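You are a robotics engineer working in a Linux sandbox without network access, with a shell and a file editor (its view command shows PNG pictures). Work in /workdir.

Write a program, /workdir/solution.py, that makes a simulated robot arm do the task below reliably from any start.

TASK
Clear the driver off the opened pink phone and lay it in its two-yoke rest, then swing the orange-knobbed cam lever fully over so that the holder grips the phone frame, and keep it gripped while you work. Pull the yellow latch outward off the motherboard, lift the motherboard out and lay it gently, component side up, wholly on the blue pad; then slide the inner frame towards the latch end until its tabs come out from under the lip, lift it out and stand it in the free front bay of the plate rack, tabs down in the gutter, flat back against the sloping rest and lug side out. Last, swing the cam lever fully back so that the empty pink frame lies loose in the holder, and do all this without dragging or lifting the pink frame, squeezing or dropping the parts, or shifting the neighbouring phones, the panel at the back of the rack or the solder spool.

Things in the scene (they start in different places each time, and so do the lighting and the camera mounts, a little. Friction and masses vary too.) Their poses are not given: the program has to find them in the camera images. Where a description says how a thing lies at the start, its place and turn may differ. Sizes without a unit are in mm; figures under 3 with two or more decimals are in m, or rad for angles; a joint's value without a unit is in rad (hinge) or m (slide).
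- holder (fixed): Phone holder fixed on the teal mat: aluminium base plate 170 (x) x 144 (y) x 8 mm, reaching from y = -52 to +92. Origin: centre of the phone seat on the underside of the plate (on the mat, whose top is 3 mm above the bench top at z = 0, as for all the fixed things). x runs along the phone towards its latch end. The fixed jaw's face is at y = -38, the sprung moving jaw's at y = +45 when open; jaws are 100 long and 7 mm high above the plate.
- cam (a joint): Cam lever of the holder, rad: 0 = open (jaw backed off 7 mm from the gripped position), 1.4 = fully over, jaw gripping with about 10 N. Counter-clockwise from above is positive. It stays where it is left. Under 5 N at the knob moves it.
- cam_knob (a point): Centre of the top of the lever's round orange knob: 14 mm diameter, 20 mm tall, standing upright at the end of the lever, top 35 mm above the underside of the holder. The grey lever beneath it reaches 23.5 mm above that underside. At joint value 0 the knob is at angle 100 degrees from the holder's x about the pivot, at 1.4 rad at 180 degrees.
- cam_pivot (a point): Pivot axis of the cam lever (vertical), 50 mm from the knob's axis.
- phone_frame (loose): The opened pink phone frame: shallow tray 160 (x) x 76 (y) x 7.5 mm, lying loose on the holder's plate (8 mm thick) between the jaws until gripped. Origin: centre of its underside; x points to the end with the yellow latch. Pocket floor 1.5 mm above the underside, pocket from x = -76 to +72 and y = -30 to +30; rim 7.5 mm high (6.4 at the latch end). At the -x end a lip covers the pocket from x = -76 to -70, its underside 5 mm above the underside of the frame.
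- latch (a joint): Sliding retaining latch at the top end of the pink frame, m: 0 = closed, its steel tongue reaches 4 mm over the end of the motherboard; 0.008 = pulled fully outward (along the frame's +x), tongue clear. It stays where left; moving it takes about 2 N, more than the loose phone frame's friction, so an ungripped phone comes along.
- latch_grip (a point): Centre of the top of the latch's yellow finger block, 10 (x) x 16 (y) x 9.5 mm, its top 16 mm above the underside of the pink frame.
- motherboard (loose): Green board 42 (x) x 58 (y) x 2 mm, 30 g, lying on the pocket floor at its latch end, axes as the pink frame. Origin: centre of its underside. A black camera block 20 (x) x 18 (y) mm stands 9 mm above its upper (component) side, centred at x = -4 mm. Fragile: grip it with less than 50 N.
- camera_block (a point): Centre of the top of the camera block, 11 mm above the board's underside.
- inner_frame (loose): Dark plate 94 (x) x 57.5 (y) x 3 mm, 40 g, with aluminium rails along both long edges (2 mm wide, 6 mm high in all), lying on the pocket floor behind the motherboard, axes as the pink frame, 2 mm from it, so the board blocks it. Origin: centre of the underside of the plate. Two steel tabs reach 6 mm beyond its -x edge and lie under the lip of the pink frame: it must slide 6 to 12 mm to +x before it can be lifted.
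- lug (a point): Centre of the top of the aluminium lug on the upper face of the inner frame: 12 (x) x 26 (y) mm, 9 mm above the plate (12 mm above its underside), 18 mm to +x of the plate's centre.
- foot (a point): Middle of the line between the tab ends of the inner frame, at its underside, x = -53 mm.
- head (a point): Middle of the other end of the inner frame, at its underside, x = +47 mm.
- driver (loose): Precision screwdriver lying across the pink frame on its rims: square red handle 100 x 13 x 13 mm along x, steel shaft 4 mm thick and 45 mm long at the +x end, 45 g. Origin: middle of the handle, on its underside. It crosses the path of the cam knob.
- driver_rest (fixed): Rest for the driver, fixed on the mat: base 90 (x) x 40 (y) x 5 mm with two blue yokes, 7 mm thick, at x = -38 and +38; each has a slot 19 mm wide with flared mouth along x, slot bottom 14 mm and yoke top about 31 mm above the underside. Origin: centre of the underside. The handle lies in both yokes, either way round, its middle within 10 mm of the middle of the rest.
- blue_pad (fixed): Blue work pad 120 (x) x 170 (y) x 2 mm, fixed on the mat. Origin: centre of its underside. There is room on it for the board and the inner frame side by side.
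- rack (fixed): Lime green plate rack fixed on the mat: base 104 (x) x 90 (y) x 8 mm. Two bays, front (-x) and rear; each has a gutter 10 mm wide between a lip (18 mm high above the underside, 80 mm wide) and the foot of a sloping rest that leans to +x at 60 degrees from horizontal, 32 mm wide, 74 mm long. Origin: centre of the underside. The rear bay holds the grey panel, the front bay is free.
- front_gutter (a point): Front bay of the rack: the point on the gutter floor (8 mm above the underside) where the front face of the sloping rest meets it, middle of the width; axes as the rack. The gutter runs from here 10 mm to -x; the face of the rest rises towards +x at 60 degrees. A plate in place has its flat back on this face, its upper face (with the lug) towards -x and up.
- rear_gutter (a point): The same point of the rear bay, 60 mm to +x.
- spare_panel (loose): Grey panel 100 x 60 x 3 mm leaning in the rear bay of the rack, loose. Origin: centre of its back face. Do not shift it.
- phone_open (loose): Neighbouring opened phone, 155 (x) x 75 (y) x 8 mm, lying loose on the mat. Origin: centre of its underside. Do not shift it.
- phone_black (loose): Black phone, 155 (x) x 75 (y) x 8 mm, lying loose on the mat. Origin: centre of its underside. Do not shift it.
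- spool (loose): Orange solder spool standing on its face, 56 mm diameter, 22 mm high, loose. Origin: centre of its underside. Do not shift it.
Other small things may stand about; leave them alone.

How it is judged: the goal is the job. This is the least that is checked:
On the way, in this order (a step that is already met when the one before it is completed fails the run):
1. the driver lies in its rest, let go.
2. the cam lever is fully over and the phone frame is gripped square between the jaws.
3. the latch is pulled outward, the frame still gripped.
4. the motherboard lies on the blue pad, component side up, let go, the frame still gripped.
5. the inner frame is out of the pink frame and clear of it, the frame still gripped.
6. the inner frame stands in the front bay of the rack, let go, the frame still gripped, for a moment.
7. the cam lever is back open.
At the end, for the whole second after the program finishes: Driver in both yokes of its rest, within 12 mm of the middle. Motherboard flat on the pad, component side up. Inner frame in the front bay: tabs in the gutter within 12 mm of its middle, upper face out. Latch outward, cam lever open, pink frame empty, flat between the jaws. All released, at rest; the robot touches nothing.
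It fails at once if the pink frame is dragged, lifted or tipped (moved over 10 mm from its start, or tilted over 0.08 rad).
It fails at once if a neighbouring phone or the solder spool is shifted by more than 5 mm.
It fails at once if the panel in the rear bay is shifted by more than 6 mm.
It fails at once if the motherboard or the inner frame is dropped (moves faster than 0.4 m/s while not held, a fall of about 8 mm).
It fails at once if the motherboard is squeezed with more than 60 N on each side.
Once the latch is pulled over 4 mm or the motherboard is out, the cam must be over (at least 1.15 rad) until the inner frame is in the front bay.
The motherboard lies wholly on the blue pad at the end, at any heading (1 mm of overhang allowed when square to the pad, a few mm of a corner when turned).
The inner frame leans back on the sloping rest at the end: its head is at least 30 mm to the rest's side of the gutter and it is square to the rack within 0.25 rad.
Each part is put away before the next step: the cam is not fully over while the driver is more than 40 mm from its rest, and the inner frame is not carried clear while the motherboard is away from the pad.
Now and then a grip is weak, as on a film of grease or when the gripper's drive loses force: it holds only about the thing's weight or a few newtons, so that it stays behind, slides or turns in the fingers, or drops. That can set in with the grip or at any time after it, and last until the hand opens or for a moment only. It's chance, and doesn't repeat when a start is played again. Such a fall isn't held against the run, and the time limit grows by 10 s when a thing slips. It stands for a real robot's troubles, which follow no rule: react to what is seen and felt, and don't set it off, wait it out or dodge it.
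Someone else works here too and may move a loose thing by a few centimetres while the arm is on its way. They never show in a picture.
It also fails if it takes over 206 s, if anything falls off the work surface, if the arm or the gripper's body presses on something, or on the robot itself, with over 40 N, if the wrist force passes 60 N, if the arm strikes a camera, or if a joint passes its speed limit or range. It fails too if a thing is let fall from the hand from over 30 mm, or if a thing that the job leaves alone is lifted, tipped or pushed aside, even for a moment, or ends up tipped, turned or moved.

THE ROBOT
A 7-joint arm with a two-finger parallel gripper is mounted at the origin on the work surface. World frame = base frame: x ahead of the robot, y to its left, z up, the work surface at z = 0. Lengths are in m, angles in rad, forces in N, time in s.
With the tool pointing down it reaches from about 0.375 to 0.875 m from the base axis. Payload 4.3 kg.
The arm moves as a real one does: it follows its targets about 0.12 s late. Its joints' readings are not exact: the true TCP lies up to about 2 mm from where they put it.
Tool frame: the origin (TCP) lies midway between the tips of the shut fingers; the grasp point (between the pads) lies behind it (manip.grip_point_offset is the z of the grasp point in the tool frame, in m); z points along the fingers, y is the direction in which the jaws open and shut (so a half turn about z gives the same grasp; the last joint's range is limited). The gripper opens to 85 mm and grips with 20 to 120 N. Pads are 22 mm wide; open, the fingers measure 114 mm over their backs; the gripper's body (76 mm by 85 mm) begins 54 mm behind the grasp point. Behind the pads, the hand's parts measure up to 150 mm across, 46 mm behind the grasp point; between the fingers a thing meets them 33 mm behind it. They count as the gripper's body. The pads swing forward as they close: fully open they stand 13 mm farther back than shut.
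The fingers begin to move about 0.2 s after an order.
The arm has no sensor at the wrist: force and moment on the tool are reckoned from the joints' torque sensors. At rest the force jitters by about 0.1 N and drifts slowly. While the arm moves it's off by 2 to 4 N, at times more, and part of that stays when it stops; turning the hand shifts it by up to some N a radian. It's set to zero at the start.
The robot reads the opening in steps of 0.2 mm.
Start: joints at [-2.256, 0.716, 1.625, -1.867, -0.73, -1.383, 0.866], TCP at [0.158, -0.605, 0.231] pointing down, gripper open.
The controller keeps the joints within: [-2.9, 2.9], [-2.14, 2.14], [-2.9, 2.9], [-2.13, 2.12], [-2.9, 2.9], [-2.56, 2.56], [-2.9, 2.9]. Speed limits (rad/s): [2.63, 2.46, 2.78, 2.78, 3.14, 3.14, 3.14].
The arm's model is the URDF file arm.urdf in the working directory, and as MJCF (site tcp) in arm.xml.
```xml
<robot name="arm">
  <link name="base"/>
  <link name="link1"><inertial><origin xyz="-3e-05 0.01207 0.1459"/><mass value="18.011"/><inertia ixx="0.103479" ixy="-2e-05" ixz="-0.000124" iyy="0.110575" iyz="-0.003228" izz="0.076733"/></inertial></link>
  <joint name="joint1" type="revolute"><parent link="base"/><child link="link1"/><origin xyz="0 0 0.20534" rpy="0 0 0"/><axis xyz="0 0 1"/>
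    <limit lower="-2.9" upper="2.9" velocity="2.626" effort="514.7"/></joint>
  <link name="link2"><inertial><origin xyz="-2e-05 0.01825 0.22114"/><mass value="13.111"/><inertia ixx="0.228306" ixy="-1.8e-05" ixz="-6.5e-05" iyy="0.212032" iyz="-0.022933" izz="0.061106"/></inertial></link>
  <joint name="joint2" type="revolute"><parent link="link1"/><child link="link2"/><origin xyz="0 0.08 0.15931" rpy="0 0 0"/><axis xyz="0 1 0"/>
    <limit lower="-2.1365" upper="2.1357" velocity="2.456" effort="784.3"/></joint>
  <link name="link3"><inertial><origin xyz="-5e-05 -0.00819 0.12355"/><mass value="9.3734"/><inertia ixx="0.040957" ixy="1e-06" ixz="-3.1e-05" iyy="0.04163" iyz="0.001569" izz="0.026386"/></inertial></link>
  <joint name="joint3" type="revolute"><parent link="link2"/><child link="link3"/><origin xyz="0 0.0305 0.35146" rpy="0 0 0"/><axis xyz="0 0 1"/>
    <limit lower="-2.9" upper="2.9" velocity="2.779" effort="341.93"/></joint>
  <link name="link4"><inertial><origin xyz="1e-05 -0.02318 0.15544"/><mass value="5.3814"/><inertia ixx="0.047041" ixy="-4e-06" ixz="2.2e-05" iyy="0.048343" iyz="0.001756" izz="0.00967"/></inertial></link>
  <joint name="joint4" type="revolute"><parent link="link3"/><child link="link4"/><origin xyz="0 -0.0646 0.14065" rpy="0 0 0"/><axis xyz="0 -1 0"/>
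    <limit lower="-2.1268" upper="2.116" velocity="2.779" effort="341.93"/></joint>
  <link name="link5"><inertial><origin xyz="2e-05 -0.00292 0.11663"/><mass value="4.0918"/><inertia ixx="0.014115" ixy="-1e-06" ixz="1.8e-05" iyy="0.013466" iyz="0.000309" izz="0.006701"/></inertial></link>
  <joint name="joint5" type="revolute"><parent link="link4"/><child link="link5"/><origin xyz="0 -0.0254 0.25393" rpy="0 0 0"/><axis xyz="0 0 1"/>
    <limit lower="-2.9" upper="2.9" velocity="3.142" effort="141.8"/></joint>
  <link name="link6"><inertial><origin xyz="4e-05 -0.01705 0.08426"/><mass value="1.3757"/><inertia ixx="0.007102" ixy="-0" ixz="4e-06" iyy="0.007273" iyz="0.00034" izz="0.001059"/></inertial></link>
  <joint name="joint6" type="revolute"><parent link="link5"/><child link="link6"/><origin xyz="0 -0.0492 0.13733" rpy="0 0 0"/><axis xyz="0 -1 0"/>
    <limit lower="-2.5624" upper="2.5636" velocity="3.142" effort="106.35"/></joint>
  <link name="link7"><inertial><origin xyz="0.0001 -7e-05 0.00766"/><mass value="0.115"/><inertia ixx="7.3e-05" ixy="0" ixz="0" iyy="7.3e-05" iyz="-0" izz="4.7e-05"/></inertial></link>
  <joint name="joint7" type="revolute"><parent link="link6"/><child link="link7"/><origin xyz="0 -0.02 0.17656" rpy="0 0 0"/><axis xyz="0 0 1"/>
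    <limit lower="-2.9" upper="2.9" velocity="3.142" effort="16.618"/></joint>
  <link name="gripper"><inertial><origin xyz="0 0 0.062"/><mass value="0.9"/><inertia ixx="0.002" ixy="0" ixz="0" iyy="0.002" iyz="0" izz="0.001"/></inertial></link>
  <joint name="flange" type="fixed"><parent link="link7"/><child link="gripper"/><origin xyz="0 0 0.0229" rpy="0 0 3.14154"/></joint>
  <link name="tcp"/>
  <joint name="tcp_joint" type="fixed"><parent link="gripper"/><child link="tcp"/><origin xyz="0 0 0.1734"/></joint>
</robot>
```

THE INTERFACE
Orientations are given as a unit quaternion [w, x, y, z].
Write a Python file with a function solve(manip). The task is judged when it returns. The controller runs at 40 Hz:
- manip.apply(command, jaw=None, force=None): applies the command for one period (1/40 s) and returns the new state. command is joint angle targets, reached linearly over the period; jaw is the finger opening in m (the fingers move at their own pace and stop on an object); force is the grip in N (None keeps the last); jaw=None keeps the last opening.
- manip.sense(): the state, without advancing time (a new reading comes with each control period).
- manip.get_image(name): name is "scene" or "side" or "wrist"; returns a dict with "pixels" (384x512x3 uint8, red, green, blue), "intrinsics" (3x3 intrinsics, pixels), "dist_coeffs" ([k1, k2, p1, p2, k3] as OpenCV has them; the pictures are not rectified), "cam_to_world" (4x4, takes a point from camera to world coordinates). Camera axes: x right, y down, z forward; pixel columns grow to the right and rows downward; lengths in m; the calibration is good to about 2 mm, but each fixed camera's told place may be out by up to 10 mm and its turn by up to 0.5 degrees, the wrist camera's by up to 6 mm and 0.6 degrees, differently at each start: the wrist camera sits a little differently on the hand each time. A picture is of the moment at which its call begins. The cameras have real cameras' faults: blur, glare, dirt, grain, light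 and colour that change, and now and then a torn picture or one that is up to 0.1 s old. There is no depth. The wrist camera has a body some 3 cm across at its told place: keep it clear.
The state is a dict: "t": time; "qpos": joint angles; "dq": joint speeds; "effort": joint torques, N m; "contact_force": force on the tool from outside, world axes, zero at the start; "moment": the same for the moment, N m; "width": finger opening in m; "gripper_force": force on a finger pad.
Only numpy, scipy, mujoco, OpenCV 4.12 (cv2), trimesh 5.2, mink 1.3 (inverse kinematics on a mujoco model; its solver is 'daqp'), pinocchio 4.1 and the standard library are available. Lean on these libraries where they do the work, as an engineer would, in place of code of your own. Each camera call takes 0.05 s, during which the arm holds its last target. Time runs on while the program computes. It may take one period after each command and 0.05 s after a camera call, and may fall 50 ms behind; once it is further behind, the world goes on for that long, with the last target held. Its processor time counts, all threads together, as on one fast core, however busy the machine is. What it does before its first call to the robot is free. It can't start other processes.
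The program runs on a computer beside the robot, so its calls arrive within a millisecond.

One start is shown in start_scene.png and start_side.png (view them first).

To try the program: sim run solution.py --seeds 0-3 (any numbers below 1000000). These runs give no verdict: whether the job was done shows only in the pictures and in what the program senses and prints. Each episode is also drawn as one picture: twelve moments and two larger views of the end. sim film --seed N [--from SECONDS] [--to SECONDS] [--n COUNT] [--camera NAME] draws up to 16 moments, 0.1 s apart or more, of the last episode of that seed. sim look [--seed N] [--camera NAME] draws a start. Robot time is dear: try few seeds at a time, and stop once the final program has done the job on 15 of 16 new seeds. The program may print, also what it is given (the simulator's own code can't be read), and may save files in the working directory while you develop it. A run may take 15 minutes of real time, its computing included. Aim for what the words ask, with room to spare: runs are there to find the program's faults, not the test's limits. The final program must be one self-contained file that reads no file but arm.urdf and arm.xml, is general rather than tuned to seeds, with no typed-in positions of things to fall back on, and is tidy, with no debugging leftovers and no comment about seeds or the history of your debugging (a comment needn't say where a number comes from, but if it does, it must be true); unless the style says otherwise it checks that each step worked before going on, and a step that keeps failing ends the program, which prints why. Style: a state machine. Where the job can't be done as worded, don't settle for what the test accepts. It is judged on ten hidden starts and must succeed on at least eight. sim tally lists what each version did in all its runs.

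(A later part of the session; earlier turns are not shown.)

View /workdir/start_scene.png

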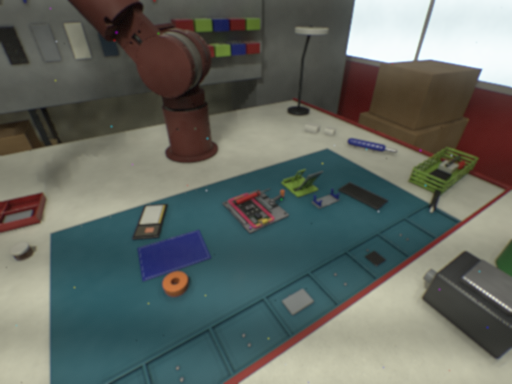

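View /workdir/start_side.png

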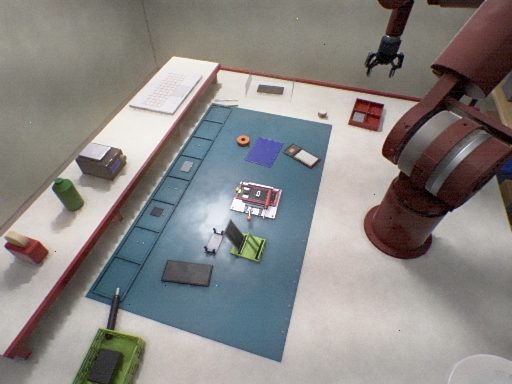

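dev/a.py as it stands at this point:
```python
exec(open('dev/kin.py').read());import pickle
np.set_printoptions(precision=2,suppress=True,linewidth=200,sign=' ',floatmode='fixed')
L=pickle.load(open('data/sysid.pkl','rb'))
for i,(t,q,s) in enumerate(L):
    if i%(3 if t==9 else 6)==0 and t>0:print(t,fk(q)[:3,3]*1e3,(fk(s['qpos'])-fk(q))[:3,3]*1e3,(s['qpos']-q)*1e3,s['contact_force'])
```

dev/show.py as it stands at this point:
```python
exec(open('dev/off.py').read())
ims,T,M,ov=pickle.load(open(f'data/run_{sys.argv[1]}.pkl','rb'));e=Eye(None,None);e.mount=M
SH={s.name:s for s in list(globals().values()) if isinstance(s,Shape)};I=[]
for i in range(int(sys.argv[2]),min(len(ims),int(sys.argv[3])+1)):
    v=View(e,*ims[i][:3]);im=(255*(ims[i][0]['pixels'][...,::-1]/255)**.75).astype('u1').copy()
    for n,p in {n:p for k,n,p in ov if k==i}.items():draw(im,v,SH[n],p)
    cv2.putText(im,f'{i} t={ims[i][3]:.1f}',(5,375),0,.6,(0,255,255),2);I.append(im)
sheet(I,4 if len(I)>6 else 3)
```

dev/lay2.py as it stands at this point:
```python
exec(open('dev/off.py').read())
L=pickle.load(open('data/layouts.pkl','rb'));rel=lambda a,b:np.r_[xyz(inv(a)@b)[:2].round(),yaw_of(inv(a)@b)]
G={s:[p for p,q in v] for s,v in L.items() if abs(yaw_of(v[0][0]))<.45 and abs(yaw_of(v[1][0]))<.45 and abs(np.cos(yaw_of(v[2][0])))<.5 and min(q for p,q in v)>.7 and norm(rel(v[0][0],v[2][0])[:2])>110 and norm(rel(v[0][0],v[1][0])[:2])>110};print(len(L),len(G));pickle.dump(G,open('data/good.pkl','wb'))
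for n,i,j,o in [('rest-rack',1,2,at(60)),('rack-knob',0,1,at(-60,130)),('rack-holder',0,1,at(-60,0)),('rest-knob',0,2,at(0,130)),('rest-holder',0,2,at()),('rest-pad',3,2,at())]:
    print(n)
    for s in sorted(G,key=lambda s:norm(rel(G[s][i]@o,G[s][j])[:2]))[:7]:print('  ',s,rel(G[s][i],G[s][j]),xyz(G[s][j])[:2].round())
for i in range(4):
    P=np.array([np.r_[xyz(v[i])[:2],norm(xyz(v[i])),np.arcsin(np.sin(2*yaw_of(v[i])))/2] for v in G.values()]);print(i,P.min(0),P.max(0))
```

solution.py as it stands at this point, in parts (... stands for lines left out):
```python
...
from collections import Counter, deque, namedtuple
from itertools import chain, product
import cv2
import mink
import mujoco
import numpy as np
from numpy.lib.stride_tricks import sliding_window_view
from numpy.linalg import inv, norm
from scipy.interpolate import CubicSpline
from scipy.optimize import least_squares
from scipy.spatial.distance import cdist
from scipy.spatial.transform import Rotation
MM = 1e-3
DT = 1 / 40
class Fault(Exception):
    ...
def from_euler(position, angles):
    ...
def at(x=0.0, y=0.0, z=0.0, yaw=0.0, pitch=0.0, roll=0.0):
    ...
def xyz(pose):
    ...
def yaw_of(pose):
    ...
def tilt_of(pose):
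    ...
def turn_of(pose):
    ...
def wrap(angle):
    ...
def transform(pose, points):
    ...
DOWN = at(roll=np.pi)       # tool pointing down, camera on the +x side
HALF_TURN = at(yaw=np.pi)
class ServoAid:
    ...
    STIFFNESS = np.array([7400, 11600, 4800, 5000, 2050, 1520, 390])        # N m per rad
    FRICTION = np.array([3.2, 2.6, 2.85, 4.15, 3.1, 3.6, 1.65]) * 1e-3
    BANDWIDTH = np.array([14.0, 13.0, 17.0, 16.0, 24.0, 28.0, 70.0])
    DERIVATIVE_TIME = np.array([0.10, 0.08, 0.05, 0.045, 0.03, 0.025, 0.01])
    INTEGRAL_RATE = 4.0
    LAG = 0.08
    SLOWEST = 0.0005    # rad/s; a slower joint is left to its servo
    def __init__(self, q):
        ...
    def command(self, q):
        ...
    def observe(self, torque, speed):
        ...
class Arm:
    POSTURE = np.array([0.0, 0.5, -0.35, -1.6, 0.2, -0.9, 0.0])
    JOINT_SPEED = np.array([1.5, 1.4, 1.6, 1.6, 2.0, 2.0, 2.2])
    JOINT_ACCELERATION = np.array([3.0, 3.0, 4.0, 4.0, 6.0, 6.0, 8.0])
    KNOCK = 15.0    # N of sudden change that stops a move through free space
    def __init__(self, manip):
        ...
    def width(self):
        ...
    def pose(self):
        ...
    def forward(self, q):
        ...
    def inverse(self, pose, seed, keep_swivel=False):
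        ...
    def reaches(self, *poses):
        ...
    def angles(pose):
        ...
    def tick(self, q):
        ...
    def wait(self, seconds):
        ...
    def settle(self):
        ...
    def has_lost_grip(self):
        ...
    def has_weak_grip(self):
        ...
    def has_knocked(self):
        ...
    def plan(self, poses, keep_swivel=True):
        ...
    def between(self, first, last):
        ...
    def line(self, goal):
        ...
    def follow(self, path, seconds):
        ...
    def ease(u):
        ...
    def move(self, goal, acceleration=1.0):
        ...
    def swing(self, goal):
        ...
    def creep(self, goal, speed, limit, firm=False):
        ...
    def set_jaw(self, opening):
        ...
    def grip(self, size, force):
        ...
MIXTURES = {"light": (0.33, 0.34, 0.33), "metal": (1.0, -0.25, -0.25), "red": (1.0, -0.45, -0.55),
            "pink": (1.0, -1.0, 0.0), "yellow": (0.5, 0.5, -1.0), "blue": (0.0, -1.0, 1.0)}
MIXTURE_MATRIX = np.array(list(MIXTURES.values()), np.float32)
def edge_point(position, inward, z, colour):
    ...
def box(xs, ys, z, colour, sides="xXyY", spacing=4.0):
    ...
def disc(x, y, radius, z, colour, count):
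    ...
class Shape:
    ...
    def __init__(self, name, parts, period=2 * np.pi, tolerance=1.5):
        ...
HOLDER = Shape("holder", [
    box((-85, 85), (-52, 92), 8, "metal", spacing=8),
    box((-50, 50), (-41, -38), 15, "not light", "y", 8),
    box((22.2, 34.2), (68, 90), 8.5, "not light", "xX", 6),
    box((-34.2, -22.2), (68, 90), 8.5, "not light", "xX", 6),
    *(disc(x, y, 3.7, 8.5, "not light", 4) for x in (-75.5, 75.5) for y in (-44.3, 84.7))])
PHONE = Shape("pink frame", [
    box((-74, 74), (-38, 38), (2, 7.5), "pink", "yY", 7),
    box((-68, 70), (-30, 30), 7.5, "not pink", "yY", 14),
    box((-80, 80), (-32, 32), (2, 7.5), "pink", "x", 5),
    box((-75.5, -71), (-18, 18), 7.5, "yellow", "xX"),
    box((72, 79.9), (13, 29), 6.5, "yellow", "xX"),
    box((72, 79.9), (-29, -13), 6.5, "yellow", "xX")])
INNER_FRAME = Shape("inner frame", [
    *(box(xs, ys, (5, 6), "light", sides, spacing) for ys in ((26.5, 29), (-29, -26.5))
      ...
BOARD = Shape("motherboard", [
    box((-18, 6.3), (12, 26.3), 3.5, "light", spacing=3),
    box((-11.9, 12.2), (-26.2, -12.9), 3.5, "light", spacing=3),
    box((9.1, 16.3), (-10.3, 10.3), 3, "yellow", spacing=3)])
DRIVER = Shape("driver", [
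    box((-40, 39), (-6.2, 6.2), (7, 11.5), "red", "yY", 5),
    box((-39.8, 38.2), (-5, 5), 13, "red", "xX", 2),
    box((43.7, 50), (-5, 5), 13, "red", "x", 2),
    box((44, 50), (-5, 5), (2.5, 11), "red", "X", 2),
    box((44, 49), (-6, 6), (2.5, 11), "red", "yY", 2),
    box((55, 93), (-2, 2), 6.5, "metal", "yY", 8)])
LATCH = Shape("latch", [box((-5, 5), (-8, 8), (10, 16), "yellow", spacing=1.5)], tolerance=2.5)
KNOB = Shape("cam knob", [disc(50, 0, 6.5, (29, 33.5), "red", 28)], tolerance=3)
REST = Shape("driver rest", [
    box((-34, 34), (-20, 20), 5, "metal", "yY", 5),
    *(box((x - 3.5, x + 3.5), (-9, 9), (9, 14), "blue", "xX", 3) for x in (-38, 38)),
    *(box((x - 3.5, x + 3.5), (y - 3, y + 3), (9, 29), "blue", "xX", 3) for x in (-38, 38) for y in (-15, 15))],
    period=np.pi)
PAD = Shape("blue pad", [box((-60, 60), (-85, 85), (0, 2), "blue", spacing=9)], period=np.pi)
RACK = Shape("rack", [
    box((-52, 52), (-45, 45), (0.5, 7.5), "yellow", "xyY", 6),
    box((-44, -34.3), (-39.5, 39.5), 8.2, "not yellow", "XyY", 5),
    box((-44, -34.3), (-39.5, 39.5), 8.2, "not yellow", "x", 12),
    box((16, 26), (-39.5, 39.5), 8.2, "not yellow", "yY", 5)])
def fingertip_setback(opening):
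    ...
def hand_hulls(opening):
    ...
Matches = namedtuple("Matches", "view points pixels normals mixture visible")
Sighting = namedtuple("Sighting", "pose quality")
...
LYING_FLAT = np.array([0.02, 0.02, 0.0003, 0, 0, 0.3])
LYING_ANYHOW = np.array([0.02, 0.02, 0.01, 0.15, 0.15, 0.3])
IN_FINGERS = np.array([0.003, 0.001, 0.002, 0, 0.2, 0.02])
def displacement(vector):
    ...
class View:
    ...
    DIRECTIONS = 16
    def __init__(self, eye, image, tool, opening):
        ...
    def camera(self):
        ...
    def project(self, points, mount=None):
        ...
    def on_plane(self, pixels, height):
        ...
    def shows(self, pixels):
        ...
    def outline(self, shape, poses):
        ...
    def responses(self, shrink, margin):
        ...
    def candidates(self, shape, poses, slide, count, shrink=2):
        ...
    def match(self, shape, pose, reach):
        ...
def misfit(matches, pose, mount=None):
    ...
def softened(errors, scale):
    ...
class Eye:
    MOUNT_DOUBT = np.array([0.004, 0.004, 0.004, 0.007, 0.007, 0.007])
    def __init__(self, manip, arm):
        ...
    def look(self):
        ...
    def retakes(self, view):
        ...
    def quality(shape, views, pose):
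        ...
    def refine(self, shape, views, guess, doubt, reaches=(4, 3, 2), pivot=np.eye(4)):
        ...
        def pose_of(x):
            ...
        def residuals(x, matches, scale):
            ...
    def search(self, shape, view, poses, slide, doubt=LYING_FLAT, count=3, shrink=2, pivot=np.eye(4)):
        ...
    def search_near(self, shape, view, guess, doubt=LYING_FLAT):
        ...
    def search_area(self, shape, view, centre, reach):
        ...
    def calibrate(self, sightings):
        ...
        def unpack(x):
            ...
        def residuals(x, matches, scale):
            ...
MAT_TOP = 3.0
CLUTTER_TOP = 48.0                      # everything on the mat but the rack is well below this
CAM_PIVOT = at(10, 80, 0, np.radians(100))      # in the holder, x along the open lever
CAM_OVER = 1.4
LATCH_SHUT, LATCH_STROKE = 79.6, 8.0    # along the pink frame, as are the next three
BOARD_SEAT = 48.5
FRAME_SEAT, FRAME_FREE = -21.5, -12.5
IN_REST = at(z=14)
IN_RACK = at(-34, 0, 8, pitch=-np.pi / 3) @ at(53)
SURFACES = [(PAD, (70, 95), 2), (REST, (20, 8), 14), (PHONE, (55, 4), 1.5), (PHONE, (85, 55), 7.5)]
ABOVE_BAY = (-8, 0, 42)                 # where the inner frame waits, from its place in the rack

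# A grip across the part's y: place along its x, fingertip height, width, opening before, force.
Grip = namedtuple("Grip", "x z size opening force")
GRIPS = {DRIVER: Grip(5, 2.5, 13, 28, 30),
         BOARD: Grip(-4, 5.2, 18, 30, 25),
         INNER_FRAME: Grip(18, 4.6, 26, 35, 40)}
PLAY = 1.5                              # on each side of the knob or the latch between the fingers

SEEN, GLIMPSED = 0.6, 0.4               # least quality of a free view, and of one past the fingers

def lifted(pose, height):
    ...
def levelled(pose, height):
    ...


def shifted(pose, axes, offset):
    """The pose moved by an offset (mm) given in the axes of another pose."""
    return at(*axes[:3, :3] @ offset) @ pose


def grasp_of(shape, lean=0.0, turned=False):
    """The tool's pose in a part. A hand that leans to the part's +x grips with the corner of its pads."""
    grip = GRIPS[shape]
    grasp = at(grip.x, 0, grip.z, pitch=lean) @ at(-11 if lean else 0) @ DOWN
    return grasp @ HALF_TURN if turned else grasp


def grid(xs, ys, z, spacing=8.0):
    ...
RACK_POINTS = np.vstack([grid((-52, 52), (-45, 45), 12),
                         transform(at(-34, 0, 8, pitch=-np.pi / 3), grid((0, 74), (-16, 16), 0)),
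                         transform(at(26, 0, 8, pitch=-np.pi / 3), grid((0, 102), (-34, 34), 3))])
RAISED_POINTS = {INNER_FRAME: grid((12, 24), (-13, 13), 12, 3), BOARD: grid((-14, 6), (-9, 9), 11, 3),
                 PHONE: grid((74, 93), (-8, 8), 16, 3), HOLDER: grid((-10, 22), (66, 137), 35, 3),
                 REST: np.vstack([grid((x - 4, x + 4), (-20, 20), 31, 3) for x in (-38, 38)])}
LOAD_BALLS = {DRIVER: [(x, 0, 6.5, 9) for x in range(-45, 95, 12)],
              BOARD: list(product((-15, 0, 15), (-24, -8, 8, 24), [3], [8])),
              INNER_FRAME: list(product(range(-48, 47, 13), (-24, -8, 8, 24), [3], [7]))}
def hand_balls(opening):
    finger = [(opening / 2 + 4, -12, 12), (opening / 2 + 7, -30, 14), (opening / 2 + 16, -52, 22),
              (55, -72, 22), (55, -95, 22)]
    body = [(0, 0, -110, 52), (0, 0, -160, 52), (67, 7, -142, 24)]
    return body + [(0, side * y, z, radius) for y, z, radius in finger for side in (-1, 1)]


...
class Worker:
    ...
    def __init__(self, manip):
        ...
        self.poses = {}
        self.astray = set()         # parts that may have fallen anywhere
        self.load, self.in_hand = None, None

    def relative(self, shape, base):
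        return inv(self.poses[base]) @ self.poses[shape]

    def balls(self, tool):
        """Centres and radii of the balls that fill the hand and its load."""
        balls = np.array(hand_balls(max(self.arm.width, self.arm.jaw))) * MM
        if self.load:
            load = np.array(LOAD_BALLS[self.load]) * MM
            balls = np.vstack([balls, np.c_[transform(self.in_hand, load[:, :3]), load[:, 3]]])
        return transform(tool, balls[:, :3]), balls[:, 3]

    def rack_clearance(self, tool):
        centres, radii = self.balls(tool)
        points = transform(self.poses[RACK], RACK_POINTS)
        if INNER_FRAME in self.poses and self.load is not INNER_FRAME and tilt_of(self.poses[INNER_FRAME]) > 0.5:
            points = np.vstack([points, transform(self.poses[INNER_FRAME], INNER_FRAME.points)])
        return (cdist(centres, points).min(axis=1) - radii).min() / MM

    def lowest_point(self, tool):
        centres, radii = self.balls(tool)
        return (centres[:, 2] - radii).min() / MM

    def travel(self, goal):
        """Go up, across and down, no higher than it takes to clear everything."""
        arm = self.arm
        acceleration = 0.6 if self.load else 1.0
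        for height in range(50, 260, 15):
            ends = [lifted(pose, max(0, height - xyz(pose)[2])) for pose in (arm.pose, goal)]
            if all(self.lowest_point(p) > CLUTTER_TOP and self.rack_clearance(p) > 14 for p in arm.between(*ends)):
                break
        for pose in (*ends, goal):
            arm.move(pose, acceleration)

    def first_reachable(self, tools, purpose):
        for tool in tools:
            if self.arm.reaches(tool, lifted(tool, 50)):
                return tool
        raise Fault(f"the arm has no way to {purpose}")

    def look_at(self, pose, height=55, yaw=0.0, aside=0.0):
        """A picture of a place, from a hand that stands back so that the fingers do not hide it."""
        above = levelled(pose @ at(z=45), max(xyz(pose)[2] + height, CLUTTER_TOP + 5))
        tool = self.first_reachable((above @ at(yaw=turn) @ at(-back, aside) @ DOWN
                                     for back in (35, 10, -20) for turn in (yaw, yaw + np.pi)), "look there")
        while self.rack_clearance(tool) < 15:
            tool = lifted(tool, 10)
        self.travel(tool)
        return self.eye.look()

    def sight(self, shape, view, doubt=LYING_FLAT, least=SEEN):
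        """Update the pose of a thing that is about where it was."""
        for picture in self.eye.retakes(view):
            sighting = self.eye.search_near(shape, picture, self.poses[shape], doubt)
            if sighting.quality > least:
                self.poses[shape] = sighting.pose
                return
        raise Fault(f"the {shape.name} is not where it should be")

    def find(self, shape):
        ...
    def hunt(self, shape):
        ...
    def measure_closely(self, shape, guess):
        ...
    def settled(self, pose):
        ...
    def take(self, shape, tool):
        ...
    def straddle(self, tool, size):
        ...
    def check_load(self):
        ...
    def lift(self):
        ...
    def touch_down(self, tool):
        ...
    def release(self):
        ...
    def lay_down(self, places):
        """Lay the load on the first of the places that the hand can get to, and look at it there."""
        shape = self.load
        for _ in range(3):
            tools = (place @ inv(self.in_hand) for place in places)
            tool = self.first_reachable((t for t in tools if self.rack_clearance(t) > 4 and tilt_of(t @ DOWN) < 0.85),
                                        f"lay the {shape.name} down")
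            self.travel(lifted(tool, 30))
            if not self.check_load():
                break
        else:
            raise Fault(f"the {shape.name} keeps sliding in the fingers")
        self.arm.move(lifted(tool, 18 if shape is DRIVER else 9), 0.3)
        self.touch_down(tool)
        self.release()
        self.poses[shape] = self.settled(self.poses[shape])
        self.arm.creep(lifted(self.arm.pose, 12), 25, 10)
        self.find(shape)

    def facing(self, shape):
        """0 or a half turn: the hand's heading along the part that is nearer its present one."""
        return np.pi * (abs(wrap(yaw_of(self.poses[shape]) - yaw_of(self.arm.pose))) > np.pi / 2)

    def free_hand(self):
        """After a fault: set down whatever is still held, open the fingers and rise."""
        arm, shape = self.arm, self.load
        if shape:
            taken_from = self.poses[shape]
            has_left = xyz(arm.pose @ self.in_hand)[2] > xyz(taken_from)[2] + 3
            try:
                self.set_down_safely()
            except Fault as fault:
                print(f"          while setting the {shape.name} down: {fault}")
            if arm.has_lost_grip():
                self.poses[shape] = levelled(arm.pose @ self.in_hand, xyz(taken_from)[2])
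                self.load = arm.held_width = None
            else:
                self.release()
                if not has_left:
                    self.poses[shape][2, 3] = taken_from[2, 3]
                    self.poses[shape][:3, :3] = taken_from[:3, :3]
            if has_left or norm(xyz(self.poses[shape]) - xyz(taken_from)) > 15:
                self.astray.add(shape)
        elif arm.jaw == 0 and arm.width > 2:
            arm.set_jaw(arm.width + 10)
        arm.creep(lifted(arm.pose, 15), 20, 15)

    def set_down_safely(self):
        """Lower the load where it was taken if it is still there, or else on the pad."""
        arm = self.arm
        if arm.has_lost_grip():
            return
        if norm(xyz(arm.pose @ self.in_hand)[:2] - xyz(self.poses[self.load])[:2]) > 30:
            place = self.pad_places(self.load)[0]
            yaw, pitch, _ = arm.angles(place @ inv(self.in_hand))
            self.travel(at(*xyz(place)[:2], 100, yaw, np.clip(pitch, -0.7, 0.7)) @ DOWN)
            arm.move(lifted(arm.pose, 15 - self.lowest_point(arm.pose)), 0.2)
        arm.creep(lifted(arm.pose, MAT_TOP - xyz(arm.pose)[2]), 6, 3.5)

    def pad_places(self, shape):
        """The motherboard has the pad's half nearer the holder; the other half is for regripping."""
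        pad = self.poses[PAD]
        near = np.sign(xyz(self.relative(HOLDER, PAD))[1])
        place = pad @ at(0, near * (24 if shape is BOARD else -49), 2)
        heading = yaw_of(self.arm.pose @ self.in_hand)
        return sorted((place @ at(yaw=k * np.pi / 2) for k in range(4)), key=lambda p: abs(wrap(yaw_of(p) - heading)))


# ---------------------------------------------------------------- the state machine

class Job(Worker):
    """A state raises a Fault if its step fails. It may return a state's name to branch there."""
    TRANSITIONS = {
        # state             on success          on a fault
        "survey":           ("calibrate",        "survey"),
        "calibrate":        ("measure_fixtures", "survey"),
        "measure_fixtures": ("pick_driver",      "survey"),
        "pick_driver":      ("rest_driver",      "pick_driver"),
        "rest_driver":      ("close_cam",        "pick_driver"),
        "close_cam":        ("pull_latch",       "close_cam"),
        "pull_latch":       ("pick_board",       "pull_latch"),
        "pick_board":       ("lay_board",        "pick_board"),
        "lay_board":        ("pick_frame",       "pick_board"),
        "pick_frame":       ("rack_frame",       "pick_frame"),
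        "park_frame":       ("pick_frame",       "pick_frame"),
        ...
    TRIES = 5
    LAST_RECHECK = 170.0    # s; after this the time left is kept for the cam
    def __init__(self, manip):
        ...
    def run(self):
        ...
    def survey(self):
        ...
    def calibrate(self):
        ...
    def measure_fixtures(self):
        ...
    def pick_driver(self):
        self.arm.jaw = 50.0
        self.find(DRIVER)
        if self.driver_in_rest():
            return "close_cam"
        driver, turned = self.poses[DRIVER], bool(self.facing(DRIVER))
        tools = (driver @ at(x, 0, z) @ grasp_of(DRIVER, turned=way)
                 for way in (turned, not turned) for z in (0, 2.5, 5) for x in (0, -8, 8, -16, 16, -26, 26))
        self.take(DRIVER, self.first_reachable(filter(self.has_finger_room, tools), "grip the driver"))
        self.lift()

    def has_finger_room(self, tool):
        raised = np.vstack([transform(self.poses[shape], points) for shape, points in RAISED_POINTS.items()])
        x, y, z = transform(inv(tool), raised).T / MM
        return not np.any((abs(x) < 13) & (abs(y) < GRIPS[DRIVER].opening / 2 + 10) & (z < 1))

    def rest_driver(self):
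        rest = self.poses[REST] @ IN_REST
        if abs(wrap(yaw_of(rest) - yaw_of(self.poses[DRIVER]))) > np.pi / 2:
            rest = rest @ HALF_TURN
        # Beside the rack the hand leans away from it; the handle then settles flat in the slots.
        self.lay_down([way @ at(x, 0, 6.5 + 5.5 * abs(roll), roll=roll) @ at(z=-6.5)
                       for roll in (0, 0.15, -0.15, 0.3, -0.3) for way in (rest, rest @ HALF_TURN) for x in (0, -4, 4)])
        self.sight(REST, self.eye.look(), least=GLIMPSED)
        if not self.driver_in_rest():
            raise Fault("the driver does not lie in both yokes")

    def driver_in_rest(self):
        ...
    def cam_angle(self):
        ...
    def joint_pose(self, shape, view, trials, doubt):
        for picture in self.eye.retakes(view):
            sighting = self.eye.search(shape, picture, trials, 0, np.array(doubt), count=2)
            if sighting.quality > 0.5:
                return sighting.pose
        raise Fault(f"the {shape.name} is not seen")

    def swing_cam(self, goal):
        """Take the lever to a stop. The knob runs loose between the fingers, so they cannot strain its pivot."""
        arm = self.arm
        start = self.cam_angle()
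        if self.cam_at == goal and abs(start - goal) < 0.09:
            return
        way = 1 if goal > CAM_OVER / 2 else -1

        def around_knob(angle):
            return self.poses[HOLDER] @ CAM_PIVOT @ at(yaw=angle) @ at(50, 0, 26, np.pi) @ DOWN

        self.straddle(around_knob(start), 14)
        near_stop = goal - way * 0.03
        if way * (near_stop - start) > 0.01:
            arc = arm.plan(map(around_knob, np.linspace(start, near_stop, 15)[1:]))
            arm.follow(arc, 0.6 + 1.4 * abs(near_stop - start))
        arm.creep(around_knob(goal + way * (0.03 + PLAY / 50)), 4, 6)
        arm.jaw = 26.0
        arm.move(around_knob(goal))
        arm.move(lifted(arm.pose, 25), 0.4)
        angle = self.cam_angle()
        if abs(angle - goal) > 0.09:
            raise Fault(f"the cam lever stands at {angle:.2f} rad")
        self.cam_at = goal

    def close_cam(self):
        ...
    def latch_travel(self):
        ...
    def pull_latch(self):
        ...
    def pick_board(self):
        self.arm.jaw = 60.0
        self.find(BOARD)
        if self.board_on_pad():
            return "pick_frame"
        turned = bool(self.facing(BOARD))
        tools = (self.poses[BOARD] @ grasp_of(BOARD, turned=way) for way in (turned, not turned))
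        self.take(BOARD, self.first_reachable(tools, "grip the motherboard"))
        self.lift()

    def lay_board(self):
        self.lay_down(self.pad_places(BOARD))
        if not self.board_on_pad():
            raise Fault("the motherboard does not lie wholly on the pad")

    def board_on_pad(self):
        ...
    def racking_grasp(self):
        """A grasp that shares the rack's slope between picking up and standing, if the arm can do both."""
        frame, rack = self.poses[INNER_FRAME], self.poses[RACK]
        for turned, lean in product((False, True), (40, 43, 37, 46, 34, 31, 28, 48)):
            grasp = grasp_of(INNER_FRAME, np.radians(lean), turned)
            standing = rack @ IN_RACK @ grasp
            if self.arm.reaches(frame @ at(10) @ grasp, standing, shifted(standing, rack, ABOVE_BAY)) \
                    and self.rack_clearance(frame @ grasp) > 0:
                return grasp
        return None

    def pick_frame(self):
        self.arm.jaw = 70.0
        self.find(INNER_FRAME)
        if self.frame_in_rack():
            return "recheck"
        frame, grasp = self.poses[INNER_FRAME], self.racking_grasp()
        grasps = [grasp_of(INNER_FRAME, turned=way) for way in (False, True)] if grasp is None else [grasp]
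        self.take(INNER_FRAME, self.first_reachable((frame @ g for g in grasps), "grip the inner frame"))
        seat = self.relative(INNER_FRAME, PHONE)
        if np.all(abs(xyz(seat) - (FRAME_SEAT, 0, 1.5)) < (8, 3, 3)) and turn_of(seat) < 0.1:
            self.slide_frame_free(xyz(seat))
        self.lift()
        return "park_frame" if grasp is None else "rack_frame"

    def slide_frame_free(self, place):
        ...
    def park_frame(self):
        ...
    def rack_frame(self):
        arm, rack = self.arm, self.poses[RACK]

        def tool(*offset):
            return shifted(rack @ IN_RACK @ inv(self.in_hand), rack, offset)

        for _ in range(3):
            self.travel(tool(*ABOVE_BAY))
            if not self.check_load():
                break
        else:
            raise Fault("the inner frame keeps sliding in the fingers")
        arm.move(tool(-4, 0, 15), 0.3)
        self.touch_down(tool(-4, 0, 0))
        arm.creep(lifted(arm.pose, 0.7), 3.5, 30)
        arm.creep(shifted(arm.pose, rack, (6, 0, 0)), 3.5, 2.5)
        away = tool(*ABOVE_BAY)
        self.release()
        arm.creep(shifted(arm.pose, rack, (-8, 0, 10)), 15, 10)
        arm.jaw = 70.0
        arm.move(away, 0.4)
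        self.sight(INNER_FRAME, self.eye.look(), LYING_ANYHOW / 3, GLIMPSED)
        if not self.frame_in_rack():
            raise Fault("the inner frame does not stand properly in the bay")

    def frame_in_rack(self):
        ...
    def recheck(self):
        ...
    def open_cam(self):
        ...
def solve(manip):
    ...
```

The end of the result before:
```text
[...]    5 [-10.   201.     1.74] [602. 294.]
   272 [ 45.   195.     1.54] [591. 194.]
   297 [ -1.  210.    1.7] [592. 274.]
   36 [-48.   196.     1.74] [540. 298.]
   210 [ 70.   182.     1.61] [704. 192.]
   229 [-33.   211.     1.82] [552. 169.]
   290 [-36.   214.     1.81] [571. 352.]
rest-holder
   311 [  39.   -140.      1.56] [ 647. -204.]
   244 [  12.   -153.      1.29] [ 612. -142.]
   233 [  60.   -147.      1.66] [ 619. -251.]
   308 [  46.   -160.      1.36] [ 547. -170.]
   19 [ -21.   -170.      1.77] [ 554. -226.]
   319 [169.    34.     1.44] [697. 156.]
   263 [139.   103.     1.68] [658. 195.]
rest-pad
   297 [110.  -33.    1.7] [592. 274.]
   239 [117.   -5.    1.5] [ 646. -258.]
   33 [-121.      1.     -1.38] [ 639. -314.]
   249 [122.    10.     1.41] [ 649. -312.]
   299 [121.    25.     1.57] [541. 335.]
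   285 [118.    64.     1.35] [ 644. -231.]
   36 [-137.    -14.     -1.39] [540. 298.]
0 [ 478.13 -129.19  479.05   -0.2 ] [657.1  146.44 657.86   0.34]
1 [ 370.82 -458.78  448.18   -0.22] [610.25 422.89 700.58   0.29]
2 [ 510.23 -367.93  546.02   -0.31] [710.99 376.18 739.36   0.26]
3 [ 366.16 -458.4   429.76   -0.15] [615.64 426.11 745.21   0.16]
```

```bash
cd /workdir; python - <<'E'
exec(open('dev/ed.py').read())
edit(J,("Grip(5, 2.5, 13, 28, 30)","Grip(5, 2.5, 13, 25, 30)"),("at(-11 if lean else 0)","at(-11 * np.sign(lean))"),
("A hand that leans to the part's +x grips with the corner of its pads.","A hand that leans along the part's x grips with a corner of its pads."),
("def grasp_of(shape, lean=0.0, turned=False):","def grasp_of(shape, lean, turn):"),
('''    grasp = at(grip.x, 0, grip.z, pitch=lean) @ at(-11 * np.sign(lean)) @ DOWN
    return grasp @ HALF_TURN if turned else grasp
''','''    return at(grip.x, 0, grip.z, pitch=lean) @ at(-11 * np.sign(lean), yaw=turn) @ DOWN
'''),
("(opening / 2 + 16, -52, 22),\n              (55, -72, 22), (55, -95, 22)]","(opening / 2 + 16, -52, 22),\n              (30, -72, 22), (55, -72, 22), (55, -95, 22)]"),
("body = [(0, 0, -110, 52),","body = [*product((-23, 23), (-27, 27), [-88], [17]), (0, 0, -115, 52),"),
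)
between(J,"    def balls(","    def travel(",'''    def balls(self, tool):
        """Centres and radii of the balls that fill the hand and its load."""
        balls = np.array(hand_balls(max(self.arm.jaw, 25))) * MM
        if self.load:
            load = np.array(LOAD_BALLS[self.load]) * MM
            balls = np.vstack([balls, np.c_[transform(self.in_hand, load[:, :3]), load[:, 3]]])
        return transform(tool, balls[:, :3]), balls[:, 3]

    def rack_points(self):
        points = transform(self.poses[RACK], RACK_POINTS)
        frame = self.poses.get(INNER_FRAME)
        if frame is not None and tilt_of(frame) > 0.5 and self.frame_racked:
            points = np.vstack([points, transform(frame, INNER_FRAME.points)])
        return points

    def rack_clearance(self, tool):
        centres, radii = self.balls(tool)
        return (cdist(centres, self.rack_points()).min(axis=1) - radii).min() / MM

    def lowest_point(self, tool):
        centres, radii = self.balls(tool)
        return (centres[:, 2] - radii).min() / MM

    def is_usable(self, tool):
        """Whether the hand can come straight down to a pose."""
        return (tilt_of(tool @ DOWN) < 0.9
                and all(self.rack_clearance(lifted(tool, height)) > 4 for height in range(0, 100, 15))
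                and self.arm.reaches(tool, lifted(tool, 60)))

    def first_usable(self, tools, purpose):
        for tool in filter(self.is_usable, tools):
            return tool
        raise Fault(f"the hand has no way to {purpose}")

''')
edit(J,('''        frame = self.poses.get(INNER_FRAME)
        if frame is not None and tilt_of(frame) > 0.5 and self.frame_racked:
            points = np.vstack([points, transform(frame, INNER_FRAME.points)])
''','''        if INNER_FRAME in self.poses and self.frame_in_rack():
            points = np.vstack([points, transform(self.poses[INNER_FRAME], INNER_FRAME.points)])
'''))
between(J,"    def first_reachable(","    def sight(",'''    def look_at(self, pose, height=55, yaw=0.0, aside=0.0):
        """A picture of a place, from a hand that stands back so that the fingers do not hide it."""
        above = levelled(pose @ at(z=45), max(xyz(pose)[2] + height, CLUTTER_TOP + 5))
        for back, turn in product((35, 10, -20), (yaw, yaw + np.pi)):
            tool = above @ at(yaw=turn) @ at(-back, aside) @ DOWN
            while self.rack_clearance(tool) < 15:
                tool = lifted(tool, 10)
            if self.is_usable(tool):
                self.travel(tool)
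                return self.eye.look()
        raise Fault(f"the camera cannot be brought over {xyz(pose).round()} mm")

''')
edit(J,('''            tools = (place @ inv(self.in_hand) for place in places)
            tool = self.first_reachable((t for t in tools if self.rack_clearance(t) > 4 and tilt_of(t @ DOWN) < 0.85),
                                        f"lay the {shape.name} down")
''','''            tool = self.first_usable((place @ inv(self.in_hand) for place in places), f"lay the {shape.name} down")
'''),
("        self.arm.creep(lifted(self.arm.pose, 12), 25, 10)\n","        self.arm.creep(self.arm.pose @ at(z=-12 - 25 * tilt_of(tool @ DOWN)), 25, 10)\n"),
('''    def free_hand(self):''','''    def ways_to_grip(self, shape, leans=(0, 0.6, -0.6)):
        self.arm.jaw = GRIPS[shape].opening
        turn = self.facing(shape)
        return [grasp_of(shape, lean, way) for lean in leans for way in (turn, turn + np.pi)]

    def free_hand(self):'''),
('''        turned = bool(self.facing(BOARD))
        tools = (self.poses[BOARD] @ grasp_of(BOARD, turned=way) for way in (turned, not turned))
        self.take(BOARD, self.first_reachable(tools, "grip the motherboard"))
''','''        self.take(BOARD, self.first_usable(self.poses[BOARD] @ self.ways_to_grip(BOARD), "grip the motherboard"))
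'''),
("for turned, lean in product((False, True), (40","for turn, lean in product((0, np.pi), (40"),("np.radians(lean), turned)","np.radians(lean), turn)"),
('''            if self.arm.reaches(frame @ at(10) @ grasp, standing, shifted(standing, rack, ABOVE_BAY)) \\
                    and self.rack_clearance(frame @ grasp) > 0:''','''            if self.is_usable(frame @ at(9) @ grasp) and self.arm.reaches(standing, shifted(standing, rack, ABOVE_BAY)):'''),
("        frame, rack = self.poses[INNER_FRAME], self.poses[RACK]\n","        frame, rack = self.poses[INNER_FRAME], self.poses[RACK]\n        self.arm.jaw = GRIPS[INNER_FRAME].opening\n"),
('''        grasps = [grasp_of(INNER_FRAME, turned=way) for way in (False, True)] if grasp is None else [grasp]
        self.take(INNER_FRAME, self.first_reachable((frame @ g for g in grasps), "grip the inner frame"))
''','''        grasps = self.ways_to_grip(INNER_FRAME) if grasp is None else [grasp]
        self.take(INNER_FRAME, self.first_usable(frame @ grasps, "grip the inner frame"))
'''),
('''        def around_knob(angle):
            return self.poses[HOLDER] @ CAM_PIVOT @ at(yaw=angle) @ at(50, 0, 26, np.pi) @ DOWN
''','''        pivot, grasp = self.poses[HOLDER] @ CAM_PIVOT, self.knob_grasp()

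        def around_knob(angle):
            return pivot @ at(yaw=angle) @ grasp
'''),("else -1\n\n        pivot","else -1\n        pivot"),
('''    def swing_cam(''','''    def knob_grasp(self):
        """The tool's pose on the lever, leaning towards the pivot if the rack is close."""
        for lean in (0, 0.25, 0.45, 0.65):
            grasp = at(50, 0, 26, np.pi, lean) @ DOWN
            sweep = [self.poses[HOLDER] @ CAM_PIVOT @ at(yaw=angle) @ grasp for angle in np.linspace(-0.06, 1.46, 6)]
            if all(map(self.is_usable, sweep)):
                return grasp
        raise Fault("the hand has no room to swing the lever")

    def swing_cam('''),("        for lean in (0, 0.25, 0.45, 0.65):","        self.arm.jaw = 26.0\n        for lean in (0, 0.25, 0.45, 0.65):"))
between(J,"        driver, turned = ","    def has_finger_room",'''        self.take(DRIVER, self.driver_grip())
        self.lift()

    def driver_grip(self):
        """A tool pose on the handle, near its balance point, that will also do at the rest."""
        driver = self.poses[DRIVER]
        spots = [at(x, 0, z) for z in (0, 2.5, 5) for x in (0, -8, 8, -16, 16)]
        for most_roll, grasp in product((0.35, 0.7), self.ways_to_grip(DRIVER)):
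            tool = next(filter(self.has_finger_room, driver @ spots @ grasp), None)
            if tool is not None and self.is_usable(tool) and \\
                    any(map(self.is_usable, self.rest_places(most_roll) @ inv(driver) @ tool)):
                return tool
        raise Fault("the hand has no way to take the driver to its rest")

    def rest_places(self, most_roll=0.7):
        """Poses for the driver, best first. Rolled ones keep the hand off the rack; the handle then falls flat."""
        rest = self.poses[REST] @ IN_REST
        ways = sorted((rest, rest @ HALF_TURN), key=lambda way: abs(wrap(yaw_of(way) - yaw_of(self.poses[DRIVER]))))
        tips = (xyz(inv(self.poses[HOLDER]) @ way @ at(95)) for way in ways)
        ways = [way for way, (x, y, _) in zip(ways, tips) if not (-85 < x < 100 and -50 < y < 150)] or ways
        rolls = sorted(np.arange(-0.66, 0.67, 0.11), key=abs)
        return np.array([way @ at(z=6.5 * (np.cos(roll) + abs(np.sin(roll))), roll=roll) @ at(z=-6.5)
                         for roll in rolls if abs(roll) < most_roll for way in ways])

''')
between(J,"    def rest_driver(","        self.sight(REST, self.eye","    def rest_driver(self):\n        self.lay_down(self.rest_places())\n")
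between(J,"    def set_down_safely(","    def pad_places",'''    def set_down_safely(self):
        """Lower the load where it was taken if it is still there, or else on the pad."""
        arm, place = self.arm, self.poses[self.load]
        if arm.has_lost_grip():
            return
        if norm(xyz(arm.pose @ self.in_hand)[:2] - xyz(place)[:2]) > 30:
            place = self.pad_places(self.load)[0]
            yaw, pitch, _ = arm.angles(place @ inv(self.in_hand))
            tools = (at(*xyz(place)[:2], 90, yaw, np.clip(pitch, -most, most)) @ DOWN for most in (0.7, 0.35, 0))
            self.travel(self.first_usable(tools, "reach the pad"))
        gap = self.lowest_point(arm.pose) - xyz(place)[2]
        if gap < 1 or not arm.creep(lifted(arm.pose, -gap), 20, 5):
            arm.creep(lifted(arm.pose, -12), 3, 2.5)

''')
# the placement checks belong with the worker's knowledge of the scene
s=open(J).read();moved=''
for n in ('driver_in_rest','board_on_pad','frame_in_rack'):
    i=s.index(f'    def {n}(');j=s.index('    def ',i+10);moved+=s[i:j];s=s[:i]+s[j:]
open(J,'w').write(s.replace('    def balls(',moved+'    def balls('))
E
cat > dev/dry.py <<'E'
exec(open('dev/off.py').read())
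from multiprocessing import Pool
import io,contextlib
G=pickle.load(open('data/good.pkl','rb'))
def one(seed):
    P=dict(zip((HOLDER,RACK,REST,PAD),[at(-12)@levelled(p,3) for p in G[seed]]));info={'clr':(99,''),'q6':-9}
    class M:
        q=np.array([-2.256,.716,1.625,-1.867,-.73,-1.383,.866]);t=0;w=.085;size=0;n=0
        def sense(s):return dict(qpos=s.q,dq=s.q*0,effort=s.q*0,contact_force=np.zeros(3),t=s.t,width=s.w,gripper_force=40)
        def apply(s,q,jaw,force):
            s.q=j.arm.q;s.t+=DT;s.w=jaw or s.size;s.n+=1
            if s.n%4==0 and RACK in j.poses and not(st[0]=='rack_frame' and norm(xyz(inv(P[RACK])@j.arm.pose)-(-10,0,90))<32):info['clr']=min(info['clr'],(round(float(j.rack_clearance(j.arm.pose)),1),st[0]))
            return s.sense()
    m=M();j=Job(m);st=['']
    for n in Job.TRANSITIONS:
        def f(n=n):st[0]=n;return getattr(Job,n)(j)
        setattr(j,n,f)
    class E:
        def look(s):j.arm.settle()
        def retakes(s,v):return [v]
        def search_area(s,sh,*a):return Sighting(P[sh] if sh in P else P[HOLDER]@at(-45,15,15.5,1.4+.3*(seed%2)),1)
        def search_near(s,sh,v,g,*a):return Sighting(P[HOLDER]@at(z=8) if sh is PHONE and st[0]!='calibrate' else g,1)
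        def calibrate(s,S):return {k:v[-1][1] for k,v in S.items()}
        def quality(s,*a):return 1
    j.eye=E();j.check_load=lambda:False;cams=iter([.05,1.4,1.4,0]);lat=iter([1,9])
    j.joint_pose=lambda sh,v,tr,d:P[HOLDER]@CAM_PIVOT@at(yaw=next(cams)) if sh is KNOB else tr[next(lat)]
    def grip(size,f):m.size=size*MM;Arm.grip(j.arm,size,f);info[st[0]]=round(float(tilt_of(j.arm.pose@DOWN)),2)
    def creep(g,v,l,**k):
        if st[0] in('rest_driver','close_cam','open_cam'):info[st[0]]=j.arm.angles(g)[1:].round(2).tolist()
        if l<=3:d=xyz(g)-xyz(j.arm.pose);g=at(*-d/norm(d)*(4 if l==3 else 3))@g;j.arm.touched=g
        Arm.creep(j.arm,g,v,l);return l<=3
    j.arm.grip=grip;j.arm.creep=creep;o=io.StringIO();t=time.process_time()
    with contextlib.redirect_stdout(o):
        try:j.run()
        except Exception as e:print('failed END',repr(e))
    return seed,round(m.t),info,[l for l in o.getvalue().split('\n') if 'failed' in l or 'park' in l][:2]
R=Pool(4).map(one,sorted(G))
for s,t,i,f in R:
    if f or i['clr'][0]<8 or any(abs(x)>.01 for k in ('rest_driver','close_cam','open_cam') for x in i.get(k,[])):print(s,t,i,f)
print(sorted(t for s,t,i,f in R)[::12],Counter(i.get('pick_frame') for s,t,i,f in R))
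E
time OMP_NUM_THREADS=1 python dev/dry.py
```

```text
12 109 {'clr': (0.7, 'close_cam'), 'q6': -9, 'pick_driver': 0.0, 'rest_driver': [-0.0, -0.0], 'close_cam': [0.0, -0.0], 'pick_board': 0.0, 'pick_frame': 0.65, 'open_cam': [0.0, -0.0]} []
45 38 {'clr': (7.8, 'pick_driver'), 'q6': -9, 'pick_driver': 0.6, 'rest_driver': [-0.6, -0.0]} ['  25.3 s  rest_driver failed: the tool cannot reach [520. 108. 125.] mm', 'failed END AttributeError("\'E\' object has no attribute \'refine\'")']
201 103 {'clr': (3.5, 'close_cam'), 'q6': -9, 'pick_driver': 0.0, 'rest_driver': [-0.0, -0.44], 'close_cam': [0.25, -0.0], 'pick_board': 0.0, 'pick_frame': 0.7, 'open_cam': [0.25, -0.0]} []
204 32 {'clr': (46.1, 'measure_fixtures'), 'q6': -9, 'pick_driver': 0.0, 'rest_driver': [0.0, 0.0]} ['  22.6 s  rest_driver failed: the hand has no way to lay the driver down', 'failed END AttributeError("\'E\' object has no attribute \'refine\'")']
222 106 {'clr': (7.3, 'close_cam'), 'q6': -9, 'pick_driver': 0.0, 'rest_driver': [-0.0, 0.0], 'close_cam': [0.25, -0.0], 'pick_board': 0.0, 'pick_frame': 0.54, 'open_cam': [0.25, -0.0]} []
234 105 {'clr': (6.5, 'rest_driver'), 'q6': -9, 'pick_driver': 0.0, 'rest_driver': [-0.0, -0.55], 'close_cam': [0.0, -0.0], 'pick_board': 0.0, 'pick_frame': 0.7, 'open_cam': [0.0, -0.0]} []
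235 27 {'clr': (9.6, 'pick_driver'), 'q6': -9} ['  19.9 s  pick_driver failed: the hand has no way to take the driver to its rest', '  21.5 s  pick_driver failed: the hand has no way to take the driver to its rest']
255 106 {'clr': (16.0, 'open_cam'), 'q6': -9, 'pick_driver': 0.0, 'rest_driver': [-0.0, 0.0], 'close_cam': [0.25, -0.0], 'pick_board': 0.0, 'pick_frame': 0.75, 'open_cam': [0.25, -0.0]} []
257 27 {'clr': (4.5, 'pick_driver'), 'q6': -9} ['  19.4 s  pick_driver failed: the hand has no way to take the driver to its rest', '  21.0 s  pick_driver failed: the hand has no way to take the driver to its rest']
258 36 {'clr': (12.4, 'pick_driver'), 'q6': -9, 'pick_driver': 0.6, 'rest_driver': [-0.6, 0.0]} ['  25.1 s  rest_driver failed: the tool cannot reach [536.  65.  65.] mm', 'failed END AttributeError("\'E\' object has no attribute \'refine\'")']
268 102 {'clr': (7.7, 'close_cam'), 'q6': -9, 'pick_driver': 0.0, 'rest_driver': [-0.0, -0.0], 'close_cam': [0.0, -0.0], 'pick_board': 0.0, 'pick_frame': 0.7, 'open_cam': [0.0, -0.0]} []
276 44 {'clr': (15.1, 'rest_driver'), 'q6': -9, 'pick_driver': 0.0, 'rest_driver': [-0.0, 0.0], 'close_cam': [-0.0, -0.0]} ['  37.1 s  close_cam failed: the hand has no room to swing the lever', '  38.7 s  close_cam failed: the hand has no room to swing the lever']
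277 104 {'clr': (4.4, 'rest_driver'), 'q6': -9, 'pick_driver': 0.0, 'rest_driver': [-0.0, 0.0], 'close_cam': [0.0, -0.0], 'pick_board': 0.0, 'pick_frame': 0.7, 'open_cam': [0.0, -0.0]} []
290 104 {'clr': (5.4, 'rest_driver'), 'q6': -9, 'pick_driver': 0.6, 'rest_driver': [0.56, -0.39], 'close_cam': [0.0, -0.0], 'pick_board': 0.0, 'pick_frame': 0.7, 'open_cam': [0.0, -0.0]} []
291 103 {'clr': (6.5, 'rest_driver'), 'q6': -9, 'pick_driver': 0.0, 'rest_driver': [-0.0, 0.0], 'close_cam': [0.0, -0.0], 'pick_board': 0.0, 'pick_frame': 0.7, 'open_cam': [0.0, -0.0]} []
294 126 {'clr': (4.0, 'rest_driver'), 'q6': -9, 'pick_driver': 0.6, 'rest_driver': [-0.58, 0.26], 'close_cam': [0.0, -0.0], 'pick_board': 0.0, 'pick_frame': 0.7, 'open_cam': [0.0, -0.0]} []
306 42 {'clr': (7.1, 'calibrate'), 'q6': -9, 'pick_driver': 0.0, 'rest_driver': [-0.0, -0.0], 'close_cam': [-0.0, -0.0]} ['  35.2 s  close_cam failed: the hand has no room to swing the lever', '  36.9 s  close_cam failed: the hand has no room to swing the lever']
309 107 {'clr': (6.0, 'rest_driver'), 'q6': -9, 'pick_driver': 0.0, 'rest_driver': [-0.0, -0.22], 'close_cam': [0.0, -0.0], 'pick_board': 0.0, 'pick_frame': 0.7, 'open_cam': [0.0, -0.0]} []
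310 104 {'clr': (3.9, 'rest_driver'), 'q6': -9, 'pick_driver': 0.0, 'rest_driver': [-0.0, -0.11], 'close_cam': [0.0, -0.0], 'pick_board': 0.0, 'pick_frame': 0.7, 'open_cam': [0.0, -0.0]} []
314 32 {'clr': (28.8, 'measure_fixtures'), 'q6': -9, 'pick_driver': 0.0, 'rest_driver': [-0.0, 0.0]} ['  22.9 s  rest_driver failed: the hand has no way to lay the driver down', 'failed END AttributeError("\'E\' object has no attribute \'refine\'")']
[27, 101, 102, 102, 103, 103, 103, 104, 104, 106] Counter({0.7: 95, None: 8, 0.65: 6, 0.59: 5, 0.54: 3, 0.75: 1})

real	0m41.039s
user	2m30.904s
sys	0m0.234s
```

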